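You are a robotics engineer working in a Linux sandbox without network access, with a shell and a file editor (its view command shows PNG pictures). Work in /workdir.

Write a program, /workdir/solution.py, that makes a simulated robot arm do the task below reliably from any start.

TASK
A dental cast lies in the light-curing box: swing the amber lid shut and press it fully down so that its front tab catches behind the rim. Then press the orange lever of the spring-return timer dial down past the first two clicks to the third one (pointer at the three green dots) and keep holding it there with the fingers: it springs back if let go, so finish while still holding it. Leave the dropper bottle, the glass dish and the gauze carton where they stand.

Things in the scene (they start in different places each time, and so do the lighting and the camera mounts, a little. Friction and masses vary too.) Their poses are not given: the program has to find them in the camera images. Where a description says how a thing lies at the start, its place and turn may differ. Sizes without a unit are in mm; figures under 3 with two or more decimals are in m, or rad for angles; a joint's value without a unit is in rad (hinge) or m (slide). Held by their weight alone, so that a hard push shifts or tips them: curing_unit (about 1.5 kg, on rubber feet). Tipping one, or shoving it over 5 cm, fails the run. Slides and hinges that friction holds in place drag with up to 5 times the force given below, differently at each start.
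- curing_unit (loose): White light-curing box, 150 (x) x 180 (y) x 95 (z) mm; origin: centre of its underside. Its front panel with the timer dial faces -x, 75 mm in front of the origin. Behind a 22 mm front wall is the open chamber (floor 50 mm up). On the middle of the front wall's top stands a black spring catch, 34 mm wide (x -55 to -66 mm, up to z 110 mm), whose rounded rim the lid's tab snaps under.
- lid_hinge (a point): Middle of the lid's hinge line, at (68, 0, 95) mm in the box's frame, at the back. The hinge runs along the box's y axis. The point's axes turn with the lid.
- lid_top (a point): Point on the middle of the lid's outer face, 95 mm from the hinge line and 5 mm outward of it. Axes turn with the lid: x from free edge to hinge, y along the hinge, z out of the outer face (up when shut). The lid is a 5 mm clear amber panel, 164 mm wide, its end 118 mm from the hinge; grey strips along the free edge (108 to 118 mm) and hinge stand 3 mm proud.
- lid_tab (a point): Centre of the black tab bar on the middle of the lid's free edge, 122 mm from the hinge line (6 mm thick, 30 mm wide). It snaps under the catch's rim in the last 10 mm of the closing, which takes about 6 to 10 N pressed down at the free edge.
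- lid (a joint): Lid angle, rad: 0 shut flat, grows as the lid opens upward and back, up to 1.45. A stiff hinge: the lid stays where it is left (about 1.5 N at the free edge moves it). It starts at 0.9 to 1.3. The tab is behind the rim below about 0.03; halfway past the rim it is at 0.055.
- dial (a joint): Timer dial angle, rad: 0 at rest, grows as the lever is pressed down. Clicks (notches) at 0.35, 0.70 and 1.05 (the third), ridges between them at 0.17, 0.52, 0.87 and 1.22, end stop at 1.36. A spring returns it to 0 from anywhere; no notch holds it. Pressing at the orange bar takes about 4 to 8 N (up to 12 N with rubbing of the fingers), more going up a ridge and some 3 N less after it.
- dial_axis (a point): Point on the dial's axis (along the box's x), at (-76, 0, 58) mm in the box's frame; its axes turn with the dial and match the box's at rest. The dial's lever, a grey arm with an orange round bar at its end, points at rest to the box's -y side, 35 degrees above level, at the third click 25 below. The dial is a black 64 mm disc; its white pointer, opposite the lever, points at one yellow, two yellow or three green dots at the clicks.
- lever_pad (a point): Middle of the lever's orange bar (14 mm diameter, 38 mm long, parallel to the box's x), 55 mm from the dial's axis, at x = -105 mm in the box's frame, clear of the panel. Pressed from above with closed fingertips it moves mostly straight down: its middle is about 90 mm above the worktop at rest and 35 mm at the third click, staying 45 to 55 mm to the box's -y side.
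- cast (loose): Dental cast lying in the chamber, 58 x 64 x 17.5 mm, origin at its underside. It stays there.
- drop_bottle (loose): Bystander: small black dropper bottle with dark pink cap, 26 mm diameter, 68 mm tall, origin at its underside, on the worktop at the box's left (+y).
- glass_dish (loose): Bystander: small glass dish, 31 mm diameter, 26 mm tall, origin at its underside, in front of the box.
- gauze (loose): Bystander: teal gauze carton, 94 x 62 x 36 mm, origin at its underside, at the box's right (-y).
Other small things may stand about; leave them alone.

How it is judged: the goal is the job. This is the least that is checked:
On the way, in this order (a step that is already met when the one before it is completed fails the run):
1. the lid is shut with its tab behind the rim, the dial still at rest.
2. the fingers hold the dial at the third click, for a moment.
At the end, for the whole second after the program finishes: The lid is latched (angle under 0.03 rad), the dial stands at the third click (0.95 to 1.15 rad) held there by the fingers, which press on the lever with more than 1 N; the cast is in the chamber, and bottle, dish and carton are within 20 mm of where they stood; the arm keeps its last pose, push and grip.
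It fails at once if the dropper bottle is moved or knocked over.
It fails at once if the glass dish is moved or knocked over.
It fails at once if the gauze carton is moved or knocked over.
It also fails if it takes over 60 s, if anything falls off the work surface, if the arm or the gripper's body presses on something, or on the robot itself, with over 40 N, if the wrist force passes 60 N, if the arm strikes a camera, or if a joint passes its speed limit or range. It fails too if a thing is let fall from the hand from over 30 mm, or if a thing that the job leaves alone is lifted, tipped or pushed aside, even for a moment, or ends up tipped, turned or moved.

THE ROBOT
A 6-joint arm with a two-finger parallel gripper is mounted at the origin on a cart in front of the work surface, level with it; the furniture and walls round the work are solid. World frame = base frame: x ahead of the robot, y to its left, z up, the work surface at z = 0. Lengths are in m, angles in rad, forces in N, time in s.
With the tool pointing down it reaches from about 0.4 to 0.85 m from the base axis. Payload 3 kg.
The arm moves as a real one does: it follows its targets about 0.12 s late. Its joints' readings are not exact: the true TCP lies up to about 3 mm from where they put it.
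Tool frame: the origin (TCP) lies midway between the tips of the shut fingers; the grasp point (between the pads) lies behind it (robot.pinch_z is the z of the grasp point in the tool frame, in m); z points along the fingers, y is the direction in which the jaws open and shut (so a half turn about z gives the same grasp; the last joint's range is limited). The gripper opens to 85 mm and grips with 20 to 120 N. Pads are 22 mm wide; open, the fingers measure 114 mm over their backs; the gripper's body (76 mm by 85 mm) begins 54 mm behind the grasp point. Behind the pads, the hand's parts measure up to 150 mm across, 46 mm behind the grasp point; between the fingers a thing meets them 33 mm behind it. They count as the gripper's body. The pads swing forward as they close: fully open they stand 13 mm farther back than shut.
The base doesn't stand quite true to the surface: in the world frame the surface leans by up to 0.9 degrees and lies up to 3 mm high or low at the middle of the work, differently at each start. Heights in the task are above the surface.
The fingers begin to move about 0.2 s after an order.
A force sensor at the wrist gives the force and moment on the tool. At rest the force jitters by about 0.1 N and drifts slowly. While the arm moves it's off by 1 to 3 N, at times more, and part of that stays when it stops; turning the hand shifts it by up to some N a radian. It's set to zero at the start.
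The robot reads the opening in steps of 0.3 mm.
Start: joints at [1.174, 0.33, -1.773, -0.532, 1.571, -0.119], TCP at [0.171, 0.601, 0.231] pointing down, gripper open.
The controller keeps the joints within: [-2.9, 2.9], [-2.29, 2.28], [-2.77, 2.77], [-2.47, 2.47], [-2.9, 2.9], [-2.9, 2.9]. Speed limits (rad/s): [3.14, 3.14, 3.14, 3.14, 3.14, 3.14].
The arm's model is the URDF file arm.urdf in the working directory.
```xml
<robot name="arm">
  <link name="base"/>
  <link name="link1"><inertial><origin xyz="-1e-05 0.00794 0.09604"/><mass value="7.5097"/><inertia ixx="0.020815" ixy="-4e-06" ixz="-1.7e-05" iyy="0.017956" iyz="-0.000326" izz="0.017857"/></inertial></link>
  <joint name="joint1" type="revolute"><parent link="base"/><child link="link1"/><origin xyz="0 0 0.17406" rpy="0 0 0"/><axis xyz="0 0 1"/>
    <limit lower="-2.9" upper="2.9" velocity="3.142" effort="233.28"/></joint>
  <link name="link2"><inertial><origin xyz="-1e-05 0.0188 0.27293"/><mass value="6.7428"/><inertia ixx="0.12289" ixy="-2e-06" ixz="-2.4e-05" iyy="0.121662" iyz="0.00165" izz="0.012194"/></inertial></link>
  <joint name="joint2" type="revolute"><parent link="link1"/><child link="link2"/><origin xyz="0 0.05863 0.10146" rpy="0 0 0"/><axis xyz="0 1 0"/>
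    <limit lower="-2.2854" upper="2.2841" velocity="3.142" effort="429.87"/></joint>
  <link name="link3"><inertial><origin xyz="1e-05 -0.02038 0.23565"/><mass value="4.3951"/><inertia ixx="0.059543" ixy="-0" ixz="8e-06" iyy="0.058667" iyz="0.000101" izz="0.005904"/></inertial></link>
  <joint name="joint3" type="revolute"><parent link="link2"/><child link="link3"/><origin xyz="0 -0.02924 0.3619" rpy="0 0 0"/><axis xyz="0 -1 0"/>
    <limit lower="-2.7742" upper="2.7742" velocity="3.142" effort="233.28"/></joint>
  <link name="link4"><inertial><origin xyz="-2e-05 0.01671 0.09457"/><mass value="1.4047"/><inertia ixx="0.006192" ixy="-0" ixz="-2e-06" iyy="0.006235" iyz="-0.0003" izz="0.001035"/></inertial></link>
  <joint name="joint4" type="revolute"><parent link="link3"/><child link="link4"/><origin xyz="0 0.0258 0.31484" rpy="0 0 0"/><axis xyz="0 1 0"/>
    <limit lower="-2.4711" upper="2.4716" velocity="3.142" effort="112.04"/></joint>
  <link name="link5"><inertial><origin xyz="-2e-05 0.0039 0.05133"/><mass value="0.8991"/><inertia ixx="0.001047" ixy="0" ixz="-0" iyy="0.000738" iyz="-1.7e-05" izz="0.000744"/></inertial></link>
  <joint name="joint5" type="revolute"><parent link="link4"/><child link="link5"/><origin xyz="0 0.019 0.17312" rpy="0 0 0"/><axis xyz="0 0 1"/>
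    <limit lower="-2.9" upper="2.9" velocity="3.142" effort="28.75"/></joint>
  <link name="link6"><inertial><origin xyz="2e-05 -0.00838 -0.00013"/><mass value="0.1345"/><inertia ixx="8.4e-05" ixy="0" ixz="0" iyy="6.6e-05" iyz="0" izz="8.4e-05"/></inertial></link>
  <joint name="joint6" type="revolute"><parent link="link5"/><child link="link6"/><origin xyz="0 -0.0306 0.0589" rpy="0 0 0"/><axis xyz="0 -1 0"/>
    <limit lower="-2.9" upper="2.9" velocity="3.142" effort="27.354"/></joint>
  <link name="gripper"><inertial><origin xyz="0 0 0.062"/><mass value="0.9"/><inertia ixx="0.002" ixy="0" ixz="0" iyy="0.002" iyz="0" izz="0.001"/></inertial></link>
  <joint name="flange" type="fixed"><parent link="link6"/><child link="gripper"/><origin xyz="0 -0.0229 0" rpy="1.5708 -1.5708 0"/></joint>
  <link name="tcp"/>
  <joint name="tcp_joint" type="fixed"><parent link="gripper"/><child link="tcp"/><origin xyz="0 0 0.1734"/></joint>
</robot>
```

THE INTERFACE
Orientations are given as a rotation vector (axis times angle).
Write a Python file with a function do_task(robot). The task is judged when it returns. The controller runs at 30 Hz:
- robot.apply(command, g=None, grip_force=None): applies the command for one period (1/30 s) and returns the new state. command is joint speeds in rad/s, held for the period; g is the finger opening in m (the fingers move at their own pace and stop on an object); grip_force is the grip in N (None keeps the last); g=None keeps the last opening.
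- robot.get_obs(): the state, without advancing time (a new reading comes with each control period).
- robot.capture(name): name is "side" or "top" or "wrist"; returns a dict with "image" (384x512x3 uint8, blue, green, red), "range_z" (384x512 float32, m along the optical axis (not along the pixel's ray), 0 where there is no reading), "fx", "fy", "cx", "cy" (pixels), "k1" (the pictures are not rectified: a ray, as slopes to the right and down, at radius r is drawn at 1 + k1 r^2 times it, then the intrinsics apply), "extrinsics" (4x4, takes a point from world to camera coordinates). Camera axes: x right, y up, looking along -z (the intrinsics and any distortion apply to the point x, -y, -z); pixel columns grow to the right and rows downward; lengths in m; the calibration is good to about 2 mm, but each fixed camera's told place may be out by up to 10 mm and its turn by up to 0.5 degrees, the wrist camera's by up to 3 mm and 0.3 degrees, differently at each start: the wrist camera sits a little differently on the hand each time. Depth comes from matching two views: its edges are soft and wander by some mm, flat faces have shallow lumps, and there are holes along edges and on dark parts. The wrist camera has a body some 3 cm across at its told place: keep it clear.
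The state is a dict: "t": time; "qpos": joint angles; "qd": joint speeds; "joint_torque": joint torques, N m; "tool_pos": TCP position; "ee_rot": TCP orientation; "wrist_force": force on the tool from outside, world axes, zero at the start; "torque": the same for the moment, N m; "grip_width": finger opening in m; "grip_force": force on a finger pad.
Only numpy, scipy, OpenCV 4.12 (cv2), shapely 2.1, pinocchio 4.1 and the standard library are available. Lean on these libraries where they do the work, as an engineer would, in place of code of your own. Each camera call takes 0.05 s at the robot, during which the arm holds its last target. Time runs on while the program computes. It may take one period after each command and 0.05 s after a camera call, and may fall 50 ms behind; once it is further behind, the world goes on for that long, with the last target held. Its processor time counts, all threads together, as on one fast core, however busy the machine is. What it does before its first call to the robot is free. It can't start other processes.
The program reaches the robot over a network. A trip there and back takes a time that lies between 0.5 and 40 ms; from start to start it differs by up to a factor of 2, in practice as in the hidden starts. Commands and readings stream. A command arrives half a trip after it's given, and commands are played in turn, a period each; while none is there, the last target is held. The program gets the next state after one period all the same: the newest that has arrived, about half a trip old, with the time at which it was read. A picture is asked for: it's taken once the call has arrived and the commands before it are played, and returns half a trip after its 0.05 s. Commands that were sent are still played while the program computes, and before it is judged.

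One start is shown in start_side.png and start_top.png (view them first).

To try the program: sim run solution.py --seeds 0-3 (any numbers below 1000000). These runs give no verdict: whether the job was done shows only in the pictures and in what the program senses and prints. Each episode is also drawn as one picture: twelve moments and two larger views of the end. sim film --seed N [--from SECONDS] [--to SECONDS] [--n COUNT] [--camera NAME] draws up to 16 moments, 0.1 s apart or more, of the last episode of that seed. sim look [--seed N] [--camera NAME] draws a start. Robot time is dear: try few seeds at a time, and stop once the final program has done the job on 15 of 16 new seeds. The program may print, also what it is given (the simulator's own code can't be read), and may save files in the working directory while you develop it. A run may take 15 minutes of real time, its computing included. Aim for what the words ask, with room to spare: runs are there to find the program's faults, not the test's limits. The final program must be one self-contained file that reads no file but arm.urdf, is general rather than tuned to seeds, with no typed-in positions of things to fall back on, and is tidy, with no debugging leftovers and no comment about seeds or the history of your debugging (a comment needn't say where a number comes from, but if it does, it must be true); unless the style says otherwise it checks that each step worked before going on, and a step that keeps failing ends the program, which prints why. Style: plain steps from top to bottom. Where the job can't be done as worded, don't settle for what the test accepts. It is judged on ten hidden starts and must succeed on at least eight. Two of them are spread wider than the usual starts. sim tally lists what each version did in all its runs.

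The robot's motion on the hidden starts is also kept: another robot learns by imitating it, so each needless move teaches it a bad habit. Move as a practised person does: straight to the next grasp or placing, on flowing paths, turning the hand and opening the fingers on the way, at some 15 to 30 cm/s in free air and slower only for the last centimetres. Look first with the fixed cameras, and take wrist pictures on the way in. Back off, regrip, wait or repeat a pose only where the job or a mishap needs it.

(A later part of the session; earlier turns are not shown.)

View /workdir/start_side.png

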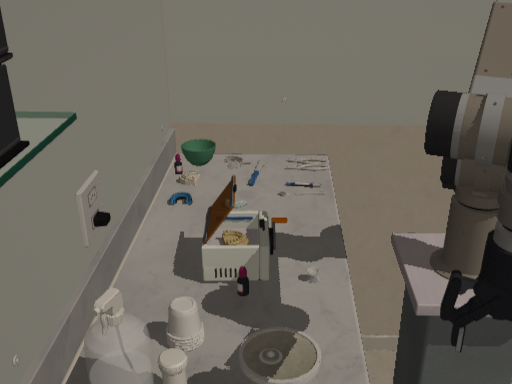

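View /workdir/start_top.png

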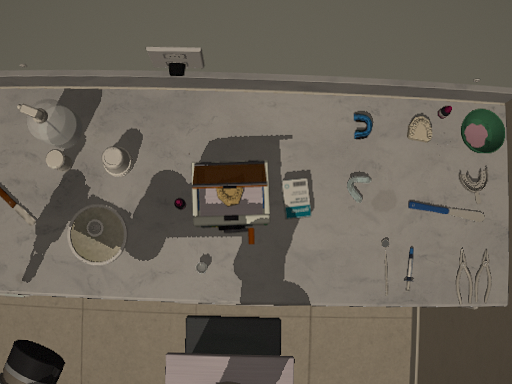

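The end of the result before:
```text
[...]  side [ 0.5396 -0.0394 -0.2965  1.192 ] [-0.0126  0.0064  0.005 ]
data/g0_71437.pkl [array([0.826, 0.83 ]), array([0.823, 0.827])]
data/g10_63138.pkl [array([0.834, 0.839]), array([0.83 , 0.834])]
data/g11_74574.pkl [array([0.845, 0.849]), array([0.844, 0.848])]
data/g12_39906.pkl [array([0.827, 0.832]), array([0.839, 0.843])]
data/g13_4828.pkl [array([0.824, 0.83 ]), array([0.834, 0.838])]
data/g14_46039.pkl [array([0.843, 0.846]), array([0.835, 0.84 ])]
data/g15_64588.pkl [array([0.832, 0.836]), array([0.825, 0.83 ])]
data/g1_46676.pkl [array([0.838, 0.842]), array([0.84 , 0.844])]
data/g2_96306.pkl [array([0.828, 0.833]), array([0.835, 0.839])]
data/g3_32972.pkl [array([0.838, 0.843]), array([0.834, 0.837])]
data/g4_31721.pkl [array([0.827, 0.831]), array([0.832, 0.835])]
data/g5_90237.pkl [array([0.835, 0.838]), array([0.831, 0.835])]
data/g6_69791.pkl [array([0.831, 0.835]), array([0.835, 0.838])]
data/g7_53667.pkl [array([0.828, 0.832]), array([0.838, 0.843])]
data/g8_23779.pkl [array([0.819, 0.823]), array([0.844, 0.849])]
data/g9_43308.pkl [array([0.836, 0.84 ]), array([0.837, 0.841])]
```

```bash
cd /workdir; cat > solution.py <<'E'
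"""Shut and latch the curing box's lid, then hold its timer lever at the third click."""
import cv2
import numpy as np
import pinocchio as pin
from scipy.interpolate import BSpline
from scipy.optimize import least_squares
from scipy.spatial.transform import Rotation

DT = 1 / 30
ACCEL = 0.7
UP = np.array([0, 0, 1.0])
HINGE = np.array([0.068, 0, 0.095])
BODY = np.array([[[-.075, -.09, 0], [.075, .09, .05]],
                 [[-.075, -.09, 0], [-.053, .09, .095]],
                 [[.067, -.09, 0], [.075, .09, .095]],
                 [[-.075, -.09, 0], [.075, -.082, .095]],
                 [[-.075, .082, 0], [.075, .09, .095]],
                 [[-.124, -.051, .083], [-.086, -.039, .096]]])
LID = np.array([[[-.118, -.082, 0], [0, .082, .005]]])


def cloud(shot, step=1):
    v, u = step * np.array(np.nonzero(shot["range_z"][::step, ::step]))
    z = shot["range_z"][v, u]
    x, y = xd, yd = (u - shot["cx"]) / shot["fx"], (v - shot["cy"]) / shot["fy"]
    for _ in range(4):
        scale = 1 + shot["k1"] * (x * x + y * y)
        x, y = xd / scale, yd / scale
    T = np.linalg.inv(shot["extrinsics"])
    return np.c_[x * z, -y * z, -z] @ T[:3, :3].T + T[:3, 3], shot["image"][v, u]


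def fit_worktop(points):
    A = np.c_[points[:, :2], np.ones(len(points))]
    plane = np.zeros(3)
    for band in (0.03, 0.012, 0.006, 0.004):
        near = abs(A @ plane - points[:, 2]) < band
        plane = np.linalg.lstsq(A[near], points[near, 2], rcond=None)[0]
    return plane


def distance(points, blocks):
    q = abs(points[:, None] - blocks.mean(1)) - (blocks[:, 1] - blocks[:, 0]) / 2
    return (np.linalg.norm(np.maximum(q, 0), axis=2) + np.minimum(q.max(2), 0)).min(1)


class Box:
    def __init__(self, x, y, yaw, lid, plane):
        self.x, self.y, self.yaw, self.lid, self.plane = x, y, yaw, lid, plane
        self.R = Rotation.from_euler("zxy", [yaw, plane[1], -plane[0]]).as_matrix()
        self.origin = np.array([x, y, plane @ [x, y, 1]])

    def local(self, points):
        return (points - self.origin) @ self.R

    def world(self, point):
        return self.R @ point + self.origin

    def pose(self, point, turn=0):
        return np.r_[self.world(point), self.yaw + turn]

    def misfit(self, points):
        p = self.local(points)
        on_lid = (p - HINGE) @ Rotation.from_rotvec([0, self.lid, 0]).as_matrix()
        return np.minimum(distance(p, BODY), distance(on_lid, LID))


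def fit_box(points, guess):
    p = guess.local(points)
    points = points[(abs(p[:, 0] + .02) < .125) & (abs(p[:, 1]) < .11) & (p[:, 2] > .04) & (p[:, 2] < .23)]
    points = points[::1 + len(points) // 800]
    fit = least_squares(lambda s: Box(*s, guess.plane).misfit(points), [guess.x, guess.y, guess.yaw, guess.lid],
                        loss="cauchy", f_scale=0.003, x_scale=[1, 1, 10, 10], ftol=1e-3, max_nfev=15)
    print("fit", fit.x.round(4), guess.plane.round(4), np.median(abs(fit.fun)).round(4), fit.nfev)
    return Box(*fit.x, guess.plane)


def find_box(shot):
    points, _ = cloud(shot)
    plane = fit_worktop(points[::17])
    height = points[:, 2] - points[:, :2] @ plane[:2] - plane[2]
    raised = (height > .04) & (height < .23) & (abs(points[:, 0] - .6) < .35) & (abs(points[:, 1]) < .6)
    points, height = points[raised], height[raised]
    cell = 0.004
    i, j = ((points[:, :2] - points[:, :2].min(0)) / cell).astype(int).T
    grid = np.zeros((i.max() + 1, j.max() + 1), np.uint8)
    grid[i, j] = 1
    grid = cv2.morphologyEx(grid, cv2.MORPH_CLOSE, np.ones((3, 3)))
    grid = cv2.morphologyEx(grid, cv2.MORPH_OPEN, cv2.getStructuringElement(cv2.MORPH_ELLIPSE, (9, 9)))
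    _, labels, stats, _ = cv2.connectedComponentsWithStats(grid)
    mine = labels[i, j] == 1 + np.argmin(abs(stats[1:, cv2.CC_STAT_AREA] * cell ** 2 - .15 * .18))
    centre, _, angle = cv2.minAreaRect(points[mine, :2].astype(np.float32))
    back = points[mine & (height > .13), :2].mean(0) - centre
    yaws = np.radians(angle) + np.pi / 2 * np.arange(-2, 2)
    yaw = yaws[np.argmax(np.cos(yaws) * back[0] + np.sin(yaws) * back[1])]
    return fit_box(points, Box(*centre, yaw, 1.1, plane))


class Arm:
    def __init__(self, robot):
        self.robot = robot
        self.model = pin.buildModelFromUrdf("arm.urdf")
        self.data = self.model.createData()
        self.tcp = self.model.getFrameId("tcp")
        self.obs = robot.get_obs()
        self.q = np.array(self.obs["qpos"])
        R = Rotation.from_rotvec(self.obs["ee_rot"]).as_matrix()
        self.pose = np.r_[self.obs["tool_pos"], np.arctan2(R[1, 0], R[0, 0])]
        self.speed = 0
        self.zero = np.zeros(3)

    def step(self, pose):
        R = pin.rpy.rpyToMatrix(np.pi, 0, pose[3])
        q = self.q
        for _ in range(3):
            J = pin.computeFrameJacobian(self.model, self.data, q, self.tcp, pin.LOCAL_WORLD_ALIGNED)
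            T = pin.updateFramePlacement(self.model, self.data, self.tcp)
            q = q + np.linalg.solve(J, np.r_[pose[:3] - T.translation, pin.log3(R @ T.rotation.T)])
        self.obs = self.robot.apply((q - self.q) / DT, g=0.0, grip_force=60)
        self.q, self.pose = q, pose

    def force(self):
        return self.obs["wrist_force"] - self.zero

    def move(self, corners, stop=None):
        pts = np.array([np.r_[self.pose, corners[0][1]]] + [np.r_[p, v] for p, v in corners])
        k = min(2, len(pts) - 1)
        knots = np.r_[np.zeros(k), np.linspace(0, 1, len(pts) - k + 1), np.ones(k)]
        path = BSpline(knots, pts, k)(np.linspace(0, 1, 300))
        d = np.diff(path[:, :4], axis=0) * [1, 1, 1, 0.1]
        ds = np.linalg.norm(d, axis=1) + 1e-9
        bend = np.linalg.norm(np.diff(d / ds[:, None], axis=0), axis=1) / ds[1:] + 1e-9
        v = np.minimum(path[:, 4], np.r_[np.inf, np.sqrt(ACCEL / bend), np.inf])
        v[0] = max(self.speed, 0.01)
        s = np.r_[0, np.cumsum(ds)]
        w = 2 * ACCEL * s
        v2 = np.minimum(np.minimum.accumulate(v * v - w) + w, np.minimum.accumulate((v * v + w)[::-1])[::-1] - w)
        v = np.sqrt(v2)
        times = np.r_[0, np.cumsum(2 * ds / (v[1:] + v[:-1]))]
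        for t in np.linspace(0, times[-1], int(times[-1] / DT) + 2)[1:]:
            self.step(np.array([np.interp(t, times, c) for c in path[:, :4].T]))
            self.speed = np.interp(t, times, v)
            if stop and stop():
                self.speed = 0
                return True
        return False

    def hold(self, n):
        self.speed = 0
        for _ in range(n):
            self.step(self.pose)


def on_lid(angle, r, out=0.0):
    p = HINGE + Rotation.from_rotvec([0, angle, 0]).apply([-r, 0, 0.005 + out])
    return p + [0.011, 0, 0]


def do_task(robot):
    arm = Arm(robot)
    box = find_box(robot.capture("top"))
    view = box.pose([0.0, 0.17, 0.28], 0.3)
    mid = (arm.pose + view) / 2
    mid[2] = 0.29
    arm.move([(mid, .28), (view, .28)][:1] + [(view, 0.15)])
    pts, _ = cloud(robot.capture("wrist"), 3)
    arm.hold(15)
    pts, _ = cloud(robot.capture("wrist"), 3)
    box = fit_box(pts, Box(box.x, box.y, box.yaw, box.lid, fit_worktop(pts)))
    arm.move([(box.pose([0.06, 0, 0.27]), .15)])
    arm.hold(15)
    robot.capture("wrist")
    arm.move([(box.pose([-0.05, 0, 0.27]), .15)])
    arm.hold(15)
    robot.capture("wrist")
E
cat > logger.py <<'E'

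_task = do_task
def do_task(robot):
    import pickle, time, os, traceback
    class W:
        def __init__(s): s.log=[]; s.shots=[]; s.pinch_z=robot.pinch_z
        def get_obs(s): return robot.get_obs()
        def apply(s,c,**k):
            o=robot.apply(c,**k); s.log.append((np.array(c),o)); return o
        def capture(s,n):
            c=robot.capture(n); s.shots.append((n,len(s.log),c,robot.get_obs())); return c
    w=W()
    try: _task(w)
    except Exception: print(traceback.format_exc())
    n=len(os.listdir('runs'))
    pickle.dump((w.log,w.shots),open(f'runs/r{n:03d}_{time.time_ns()%1000}.pkl','wb')); print('saved',n)
E
mkdir -p runs; cat solution.py logger.py > dev.py; sim run dev.py --seeds 0-1; ls runs
```

```text
seed 0: ran (8.62 s, 0.07 s of it while the program computed)
  peaks (forces smoothed over 0.04 s; joint_speed as a share of its limit): {'wrist_N': 1.18, 'joint_speed': 0.16}
  printed:
    fit [ 0.6131 -0.0356 -0.2851  1.2118] [-0.0015  0.0092  0.0055] 0.0033 10
    fit [ 0.6051 -0.0351 -0.27    1.2827] [-0.0055  0.0061  0.007 ] 0.0011 11
    saved 1
seed 1: ran (8.27 s, 0.05 s of it while the program computed)
  peaks (forces smoothed over 0.04 s; joint_speed as a share of its limit): {'wrist_N': 1.14, 'joint_speed': 0.15}
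  printed:
    fit [ 0.575   0.0303 -0.1242  1.029 ] [-0.0135  0.0055  0.0061] 0.0026 4
    fit [ 0.5801  0.0242 -0.1401  1.0327] [-0.0171 -0.0069  0.012 ] 0.0009 7
    saved 0
seed 0 drawn, picture: /workdir/pics/film_18_0.png
seed 1 drawn, picture: /workdir/pics/film_18_1.png
2 run
r000_244.pkl
r001_872.pkl
```

```bash
cd /workdir; cat > vw.py <<'E'
import pickle,glob,cv2,numpy as np,sys
from solution import *
def proj(c,P):
    p=P@c['extrinsics'][:3,:3].T+c['extrinsics'][:3,3];x=p[:,0]/-p[:,2];y=p[:,1]/p[:,2];s=1+c['k1']*(x*x+y*y)
    return np.c_[c['cx']+c['fx']*x*s,c['cy']+c['fy']*y*s]
def draw(im,c,box,k=1):
    import itertools
    for B,isl in[(b,0) for b in BODY]+[(b,1) for b in LID]:
        C=np.array(list(itertools.product(*B.T)))
        if isl:C=Rotation.from_rotvec([0,box.lid,0]).apply(C)+HINGE
        uv=(proj(c,C@box.R.T+box.origin)+.5)*k-.5
        for a in range(8):
            for b in(1,2,4):
                if a&b==0 and (a&1 or isl):cv2.line(im,tuple((uv[a]*16).astype(int)),tuple((uv[a|b]*16).astype(int)),(0,255,0),1,cv2.LINE_AA,4)
if __name__=='__main__':
  log,shots=pickle.load(open(glob.glob(f'runs/r{int(sys.argv[1]):03d}*')[0],'rb'))
  box=find_box(shots[0][2]);rows=[]
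  for n,i,c,o in shots[1:]:
    pts,_=cloud(c,3);b=fit_box(pts,Box(box.x,box.y,box.yaw,box.lid,fit_worktop(pts)));print('  ',b.origin.round(4),o['t'],o['qd'].round(2))
    im=cv2.resize(c['image'],None,fx=1.5,fy=1.5,interpolation=cv2.INTER_CUBIC);draw(im,c,b,1.5)
    z=c['range_z'];g=cv2.applyColorMap(np.clip((z-.1)/.4*255,0,255).astype('u1'),cv2.COLORMAP_TURBO);g[z==0]=0
    rows.append(np.hstack([im,cv2.resize(g,None,fx=1.5,fy=1.5)]))
  cv2.imwrite('v.png',np.vstack(rows[-3:]))
E
python3 vw.py 0; python3 vw.py 1
```

View /workdir/v.png

```text
fit [ 0.575   0.0303 -0.1242  1.029 ] [-0.0135  0.0055  0.0061] 0.0026 4
fit [ 0.5802  0.0242 -0.1425  1.0296] [-0.0169 -0.007   0.0119] 0.0009 7
   [0.5802 0.0242 0.0019] 3.025 [-0.19  0.17  0.2   0.04  0.    0.08]
fit [ 0.5801  0.0242 -0.1401  1.0327] [-0.0171 -0.0069  0.012 ] 0.0009 7
   [0.5801 0.0242 0.0019] 3.6 [ 0.  0. -0. -0.  0.  0.]
fit [ 0.5793  0.0212 -0.145   1.0297] [-0.0186 -0.0055  0.012 ] 0.0007 8
   [0.5793 0.0212 0.0011] 5.55 [-0. -0.  0.  0.  0.  0.]
fit [ 0.5787  0.021  -0.145   1.0351] [-0.0188 -0.0055  0.0115] 0.0008 8
   [5.787e-01 2.100e-02 5.000e-04] 6.9583 [ 0.01 -0.   -0.01 -0.   -0.    0.  ]
fit [ 0.6131 -0.0356 -0.2851  1.2118] [-0.0015  0.0092  0.0055] 0.0033 10
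fit [ 0.6053 -0.0354 -0.2726  1.2813] [-0.0055  0.0059  0.007 ] 0.0012 7
   [ 0.6053 -0.0354  0.0035] 3.4417 [-0.16  0.2   0.28  0.08 -0.    0.1 ]
fit [ 0.6051 -0.0351 -0.27    1.2827] [-0.0055  0.0061  0.007 ] 0.0011 11
   [ 0.6051 -0.0351  0.0035] 4.0167 [-0.  0. -0. -0. -0.  0.]
fit [ 0.6044 -0.0318 -0.271   1.2338] [-0.0059  0.0073  0.007 ] 0.0007 8
   [ 0.6044 -0.0318  0.0032] 5.8917 [-0.    0.    0.01 -0.   -0.    0.  ]
fit [ 0.6032 -0.0345 -0.276   1.2423] [-0.0058  0.0072  0.0064] 0.001 6
   [ 0.6032 -0.0345  0.0026] 7.3083 [ 0.01 -0.   -0.    0.    0.    0.  ]
```

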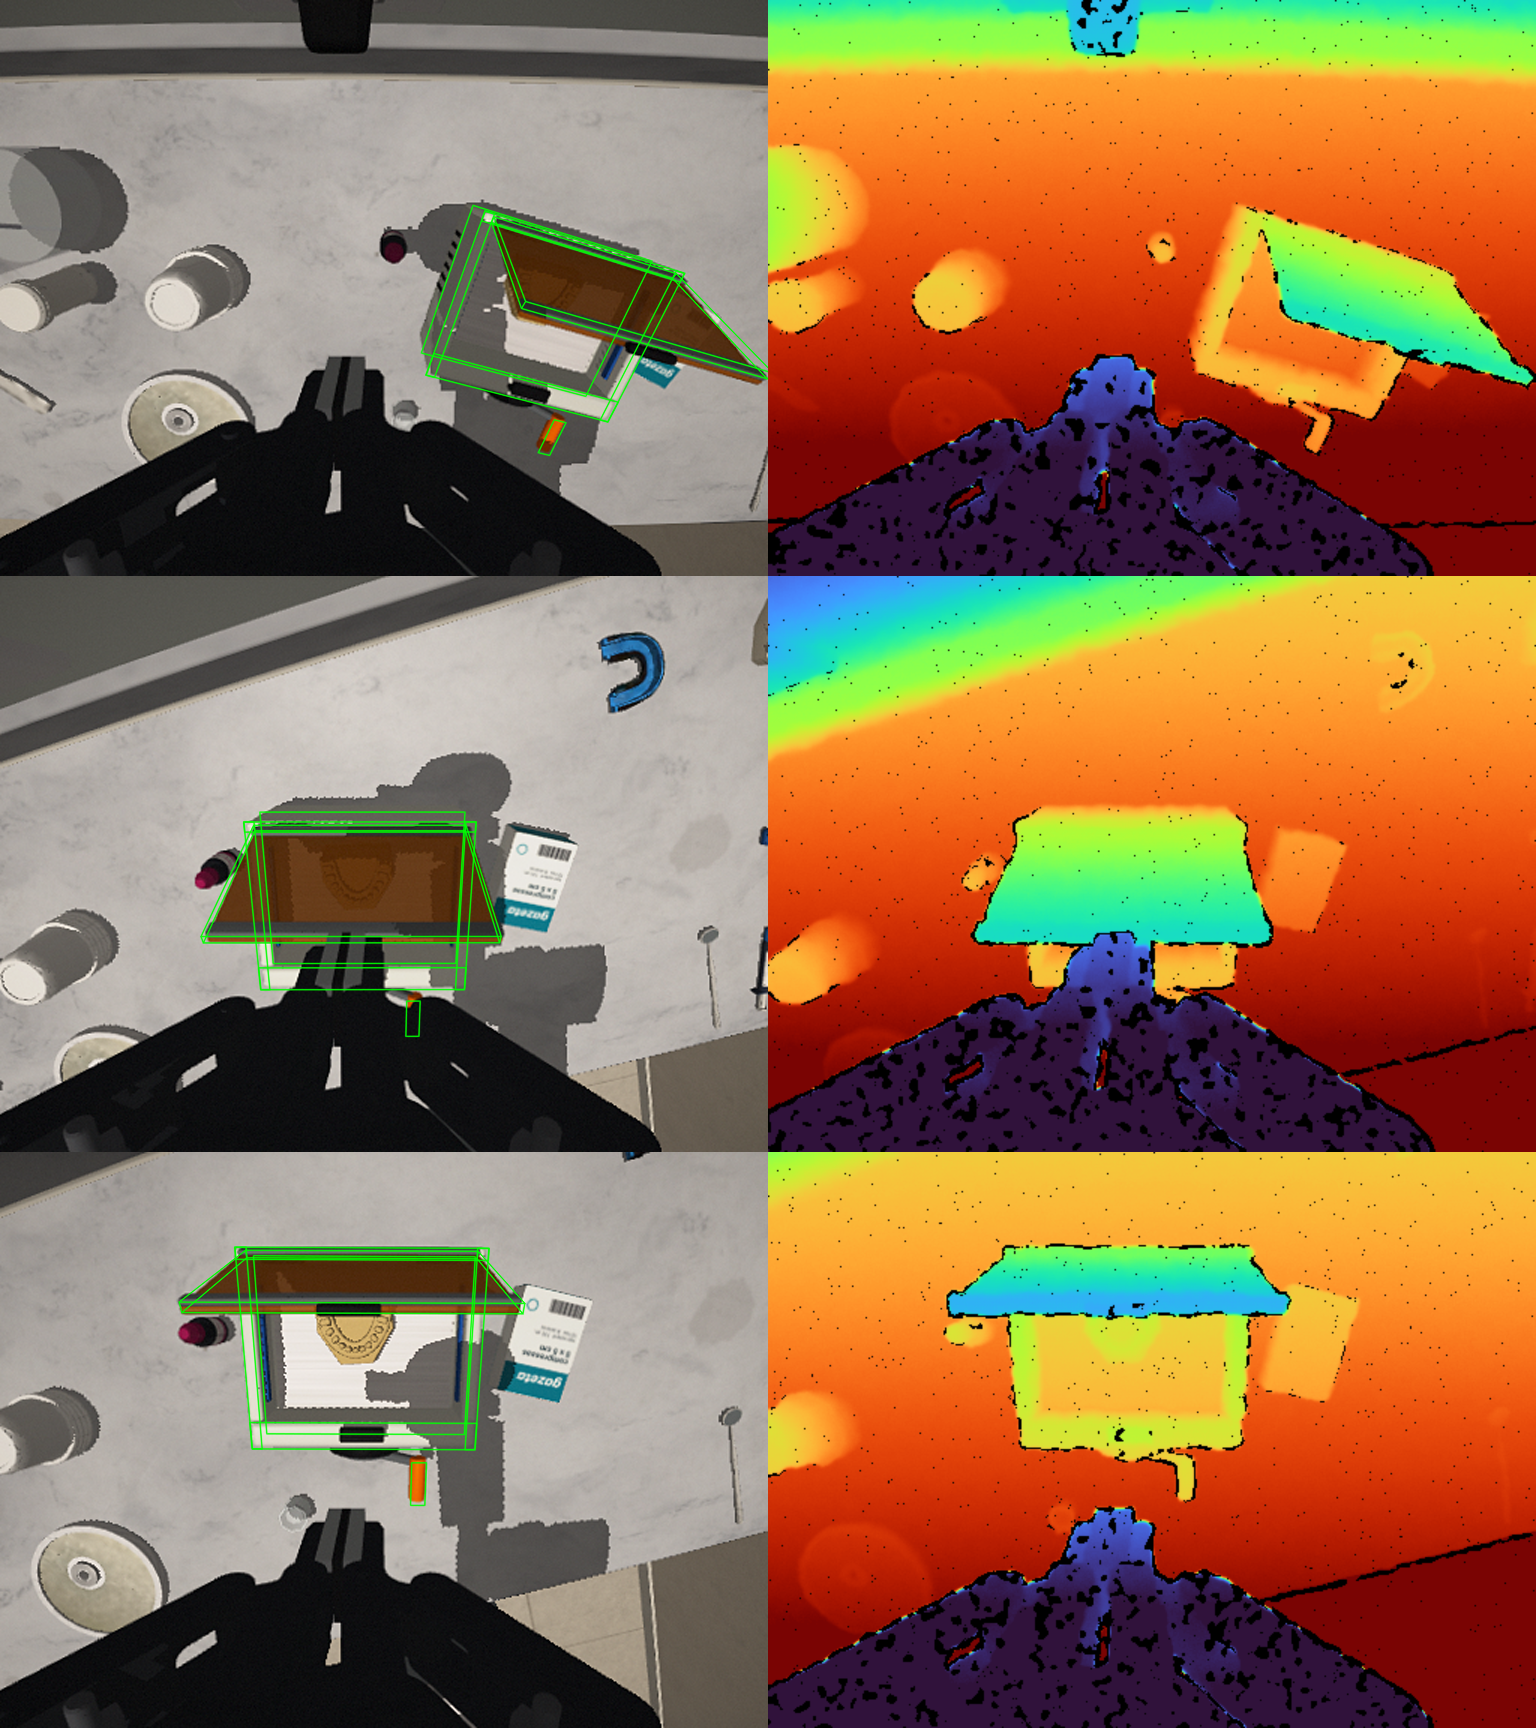

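```bash
cd /workdir; cat > xs.py <<'E'
from vw import *
rows=[]
for r in sys.argv[1:]:
  log,shots=pickle.load(open(glob.glob(f'runs/r{int(r):03d}*')[0],'rb'))
  box=find_box(shots[0][2])
  A=np.full((900,900,3),255,'u1');B=A.copy()
  pts,_=cloud(shots[-1][2],3);b=fit_box(pts,Box(box.x,box.y,box.yaw,box.lid,fit_worktop(pts)))
  for (n,i,c,o),col in zip(shots[2:],[(0,0,255),(0,160,0),(255,0,0)]):
    p=b.local(cloud(c)[0])
    for im,m,ax in((A,(abs(p[:,1]+.04)<.015),0),(B,abs(p[:,0]+.02)<.015,1)):
      u=(p[m,ax]*3600+500).astype(int);v=(870-p[m,2]*3600).astype(int);k=(u>=0)&(u<900)&(v>=0)&(v<900);im[v[k],u[k]]=col
  for im,ax in((A,0),(B,1)):
    for bb in BODY:cv2.rectangle(im,(int(bb[0,ax]*3600+500),int(870-bb[0,2]*3600)),(int(bb[1,ax]*3600+500),int(870-bb[1,2]*3600)),(0,0,0))
  C=Rotation.from_rotvec([0,b.lid,0]).apply([[0,0,0],[-.118,0,0],[-.118,0,.005],[0,0,.005]])+HINGE
  cv2.polylines(A,[np.c_[C[:,0]*3600+500,870-C[:,2]*3600].astype('i4')],True,(0,0,0))
  rows.append(np.hstack([A,B]))
cv2.imwrite('v.png',np.vstack(rows))
E
python3 xs.py 0 1 >/dev/null
```

View /workdir/v.png

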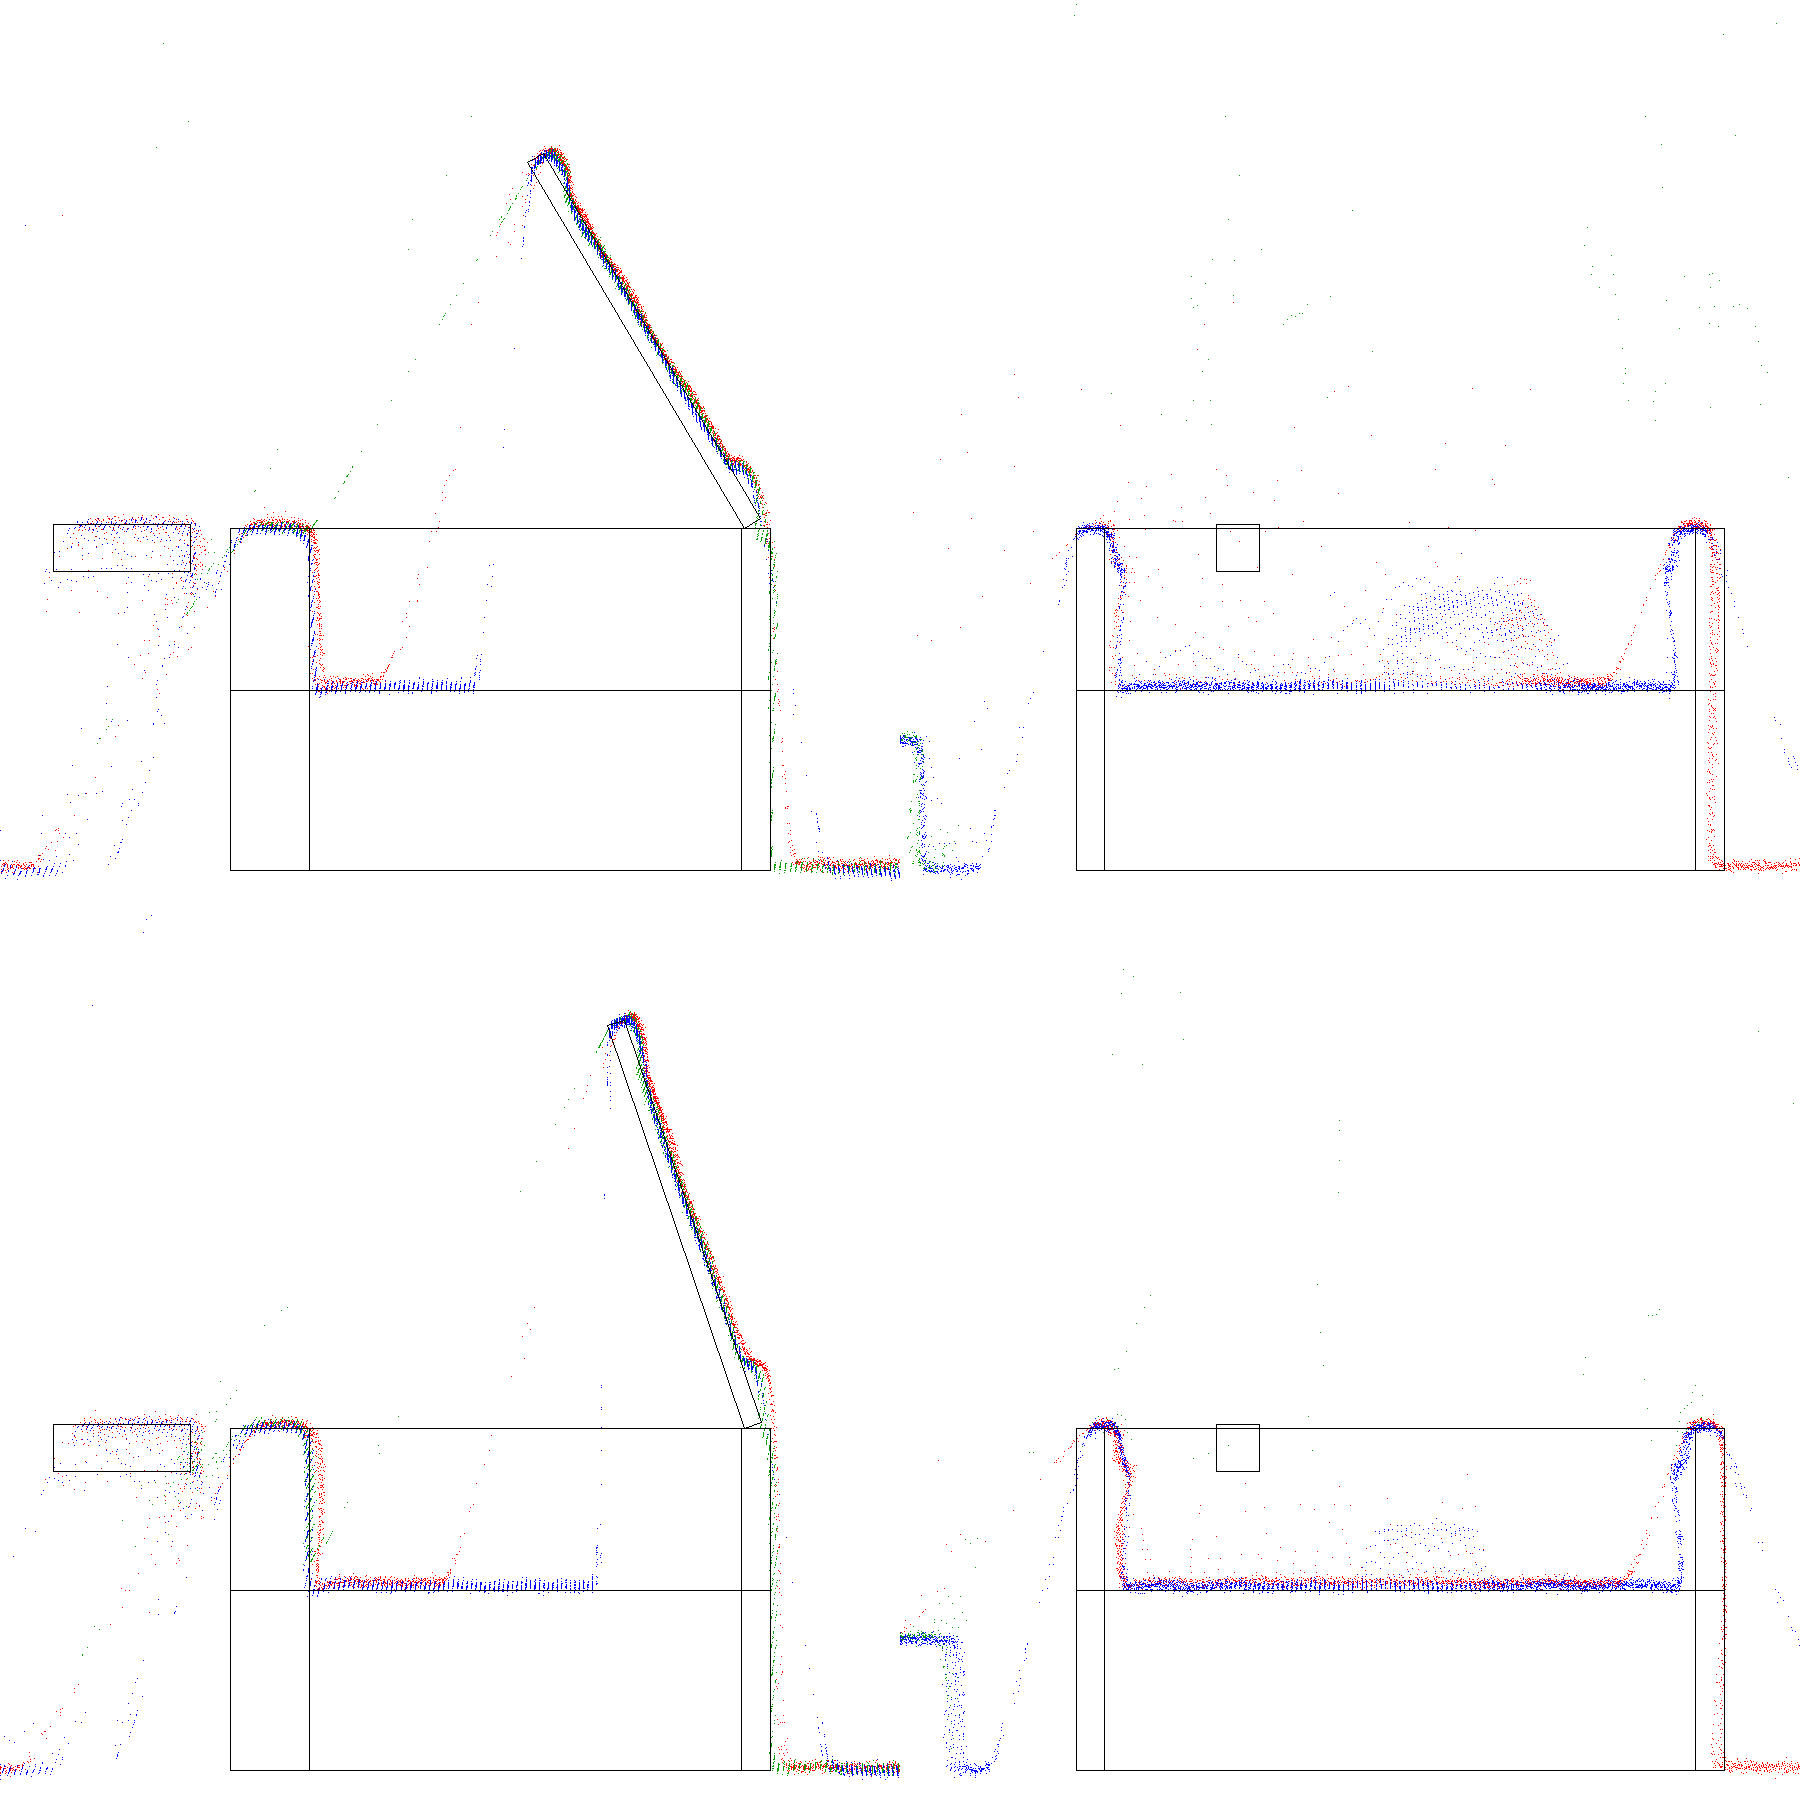

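```bash
cd /workdir; python3 - <<'E'
s=open('solution.py').read()
s=s.replace("-.082, .095]]","-.078, .095]]").replace("[[-.075, .082, 0]","[[-.075, .078, 0]")
s=s.replace("LID = np.array([[[-.118, -.082, 0], [0, .082, .005]]])","""LID = np.array([[[-.118, -.082, .005], [0, .082, .005]],
                [[-.118, -.082, .005], [-.108, .082, .008]],
                [[-.016, -.082, .005], [0, .082, .008]]])""")
s=s[:s.index("def do_task")]+'''
def on_lever(angle):
    a = np.radians(35) - angle
    return np.array([-0.107, -0.055 * np.cos(a), 0.058 + 0.055 * np.sin(a) + 0.007])


def look(robot, box, lid):
    pts, _ = cloud(robot.capture("wrist"), 3)
    return fit_box(pts, Box(box.x, box.y, box.yaw, lid, fit_worktop(pts[::5])))


def do_task(robot):
    arm = Arm(robot)
    robot.capture("wrist")
    box = find_box(robot.capture("top"))
    view = box.pose([0.0, 0.17, 0.28], 0.3)
    mid = (arm.pose + view) / 2
    mid[2] = 0.28
    arm.move([(mid, .28), (view, 0.18)])
    box = look(robot, box, box.lid)
    behind = on_lid(box.lid, 0.108, 0.013)
    angles = np.linspace(box.lid, 0.15, 8)[1:]
    radii = np.linspace(0.104, 0.086, 8)[1:]
    arc = [(box.pose(on_lid(a, r)), 0.1) for a, r in zip(angles, radii)]
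    arc[-1] = (arc[-1][0], 0.02)
    arm.zero = arm.obs["wrist_force"]
    arm.move([(box.pose(behind + 0.065 * UP), 0.2), (box.pose(behind), 0.08)] + arc, lambda: np.linalg.norm(arm.force()) > 25)
    print("press", arm.obs["t"], arm.move([(arm.pose - [0, 0, 0.022, 0], 0.015)], lambda: arm.force()[2] > 22))
    print(box.local(arm.obs["tool_pos"]), box.local(arm.pose[:3]), arm.force())
    arm.hold(6)
    print(box.local(arm.obs["tool_pos"]), box.local(arm.pose[:3]), arm.force())
    arm.move([(arm.pose + [0, 0, 0.04, 0], 0.15), (box.pose([-0.095, -0.03, 0.135]), 0.06)])
    box = look(robot, box, 0.0)
    arm.move([(box.pose(on_lever(0) + 0.025 * UP), 0.08), (box.pose(on_lever(0) + 0.008 * UP), 0.03)])
    arm.zero = arm.obs["wrist_force"]
    print("touch", arm.obs["t"], arm.move([(box.pose(on_lever(0) - 0.01 * UP), 0.02)], lambda: arm.force()[2] > 2))
    dz = box.local(arm.obs["tool_pos"])[2] - on_lever(0)[2]
    print("dz", dz)
    arm.move([(box.pose(on_lever(a) + dz * UP), 0.03) for a in np.linspace(0.2, 1.05, 7)], lambda: np.linalg.norm(arm.force()) > 25)
    arm.hold(20)
    print(box.local(arm.obs["tool_pos"]), arm.force())
    robot.capture("wrist")
    robot.capture("side")
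'''
open('solution.py','w').write(s)
E
python3 vw.py 0; python3 vw.py 1; cat solution.py logger.py > dev.py; sim run dev.py --seeds 0-1
```

```text
fit [ 0.5732  0.0295 -0.1038  0.9983] [-0.0135  0.0055  0.0061] 0.0033 7
fit [ 0.5809  0.0289 -0.1423  1.0229] [-0.0169 -0.007   0.0119] 0.0007 9
   [0.5809 0.0289 0.0019] 3.025 [-0.19  0.17  0.2   0.04  0.    0.08]
fit [ 0.5807  0.0285 -0.1424  1.0246] [-0.0171 -0.0069  0.012 ] 0.0007 9
   [0.5807 0.0285 0.0019] 3.6 [ 0.  0. -0. -0.  0.  0.]
fit [ 0.579   0.0213 -0.1447  1.0277] [-0.0186 -0.0055  0.012 ] 0.0005 14
   [0.579  0.0213 0.0011] 5.55 [-0. -0.  0.  0.  0.  0.]
fit [ 0.5785  0.0194 -0.1429  1.0264] [-0.0188 -0.0055  0.0115] 0.0006 10
   [5.785e-01 1.940e-02 5.000e-04] 6.9583 [ 0.01 -0.   -0.01 -0.   -0.    0.  ]
fit [ 0.6135 -0.0333 -0.283   1.2061] [-0.0015  0.0092  0.0055] 0.0033 7
fit [ 0.6048 -0.0357 -0.2709  1.2257] [-0.0055  0.0059  0.007 ] 0.0007 8
   [ 0.6048 -0.0357  0.0035] 3.4417 [-0.16  0.2   0.28  0.08 -0.    0.1 ]
fit [ 0.6047 -0.0355 -0.2708  1.2252] [-0.0055  0.0061  0.007 ] 0.0007 7
   [ 0.6047 -0.0355  0.0035] 4.0167 [-0.  0. -0. -0. -0.  0.]
fit [ 0.6036 -0.0343 -0.271   1.2278] [-0.0059  0.0073  0.007 ] 0.0005 8
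   [ 0.6036 -0.0343  0.0032] 5.8917 [-0.    0.    0.01 -0.   -0.    0.  ]
fit [ 0.6038 -0.0338 -0.2761  1.2245] [-0.0058  0.0072  0.0064] 0.0008 9
   [ 0.6038 -0.0338  0.0026] 7.3083 [ 0.01 -0.   -0.    0.    0.    0.  ]
seed 0: ran (14.07 s, 0.06 s of it while the program computed)
  peaks (forces smoothed over 0.04 s; joint_speed as a share of its limit): {'wrist_N': 50.74, 'joint_speed': 0.15}
  printed:
    fit [ 0.6142 -0.0329 -0.2997  1.211 ] [-0.0018  0.0092  0.0055] 0.0034 8
    fit [ 0.6047 -0.0356 -0.2708  1.228 ] [-0.0054  0.0058  0.007 ] 0.0007 10
    press 6.0333 True
    [-0.00327757 -0.00358344  0.09781654] [-5.15880467e-03 -7.86919335e-05  9.37951883e-02] [-23.49894732  -7.30415431  28.54609562]
    [-0.00229531 -0.00320985  0.09755055] [-5.15880467e-03 -7.86919335e-05  9.37951883e-02] [-29.01249446  -6.07716124  41.41025747]
    fit [ 0.6028 -0.0331 -0.2753  0.0051] [-0.0062  0.0075  0.0066] 0.001 4
    touch 9.4417 True
    dz -0.001487529315822092
    [-0.10595178 -0.05345946  0.04087958] [6.26723564 2.07536917 6.19021812]
    saved 3
seed 1: ran (13.64 s, 0.06 s of it while the program computed)
  peaks (forces smoothed over 0.04 s; joint_speed as a share of its limit): {'wrist_N': 45.06, 'joint_speed': 0.15}
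  printed:
    fit [ 0.5739  0.031  -0.1301  1.0031] [-0.0132  0.0051  0.0058] 0.003 7
    fit [ 0.5806  0.0293 -0.1424  1.0258] [-0.017  -0.0071  0.012 ] 0.0008 6
    press 5.4 True
    [-0.00441496  0.00022169  0.09583419] [-0.00496986  0.00018833  0.09279831] [-20.03504569   0.70701261  24.85202284]
    [-0.00343101  0.00042147  0.09553347] [-0.00496986  0.00018833  0.09279831] [-25.55109044   0.54505479  38.26060966]
    fit [ 5.786e-01  2.170e-02 -1.381e-01 -5.000e-04] [-0.0189 -0.005   0.0108] 0.0009 4
    touch 8.95 True
    dz -0.0027468876981299045
    [-0.1059908  -0.05375017  0.03962174] [4.97091543 1.83878296 7.31363488]
    saved 2
seed 0 drawn, picture: /workdir/pics/film_20_0.png
seed 1 drawn, picture: /workdir/pics/film_20_1.png
2 run
```

```bash
cd /workdir; cat > pl.py <<'E'
from vw import *
import io,contextlib
def load(r):
  log,shots=pickle.load(open(glob.glob(f'runs/r{int(r):03d}*')[0],'rb'))
  return log,shots
def plot(series,t,lo,hi,step,H=330,W=1500):
  im=np.full((H,W,3),255,'u1');Y=lambda y:H-(y-lo)/(hi-lo)*H;X=lambda x:(x-t[0])/(t[-1]-t[0])*W
  for g in np.arange(lo,hi,step):cv2.line(im,(0,int(Y(g))),(W,int(Y(g))),(220,220,220));cv2.putText(im,f'{g:g}',(0,int(Y(g))),0,.4,(0,0,0))
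  for g in np.arange(np.ceil(t[0]),t[-1],1):cv2.line(im,(int(X(g)),0),(int(X(g)),H),(220,220,220));cv2.putText(im,f'{g:g}',(int(X(g)),12),0,.4,(0,0,0))
  for s,c in zip(series,[(0,0,255),(0,160,0),(255,0,0),(0,0,0)]):cv2.polylines(im,[np.c_[X(t),Y(s)].astype('i4')],False,c,1,cv2.LINE_AA)
  im[-1]=0
  return im
if __name__=='__main__':
  rows=[]
  for r in sys.argv[1:]:
    log,shots=load(r)
    t=np.array([o['t'] for _,o in log]);P=np.array([o['tool_pos'] for _,o in log]);F=np.array([o['wrist_force'] for _,o in log])
    R=Rotation.from_rotvec(log[-1][1]['ee_rot']).as_matrix()*[1,-1,-1];F=F@R
    v=np.linalg.norm(np.gradient(P,t+np.arange(len(t))*1e-6,axis=0),axis=1)
    rows+=[plot(F.T,t,-30,45,5,400),plot([v*100,P[:,2]*100],t,0,35,5,200)]
  cv2.imwrite('v.png',np.vstack(rows))
E
python3 pl.py 2 3
```

View /workdir/v.png

View /workdir/pics/film_20_0.png

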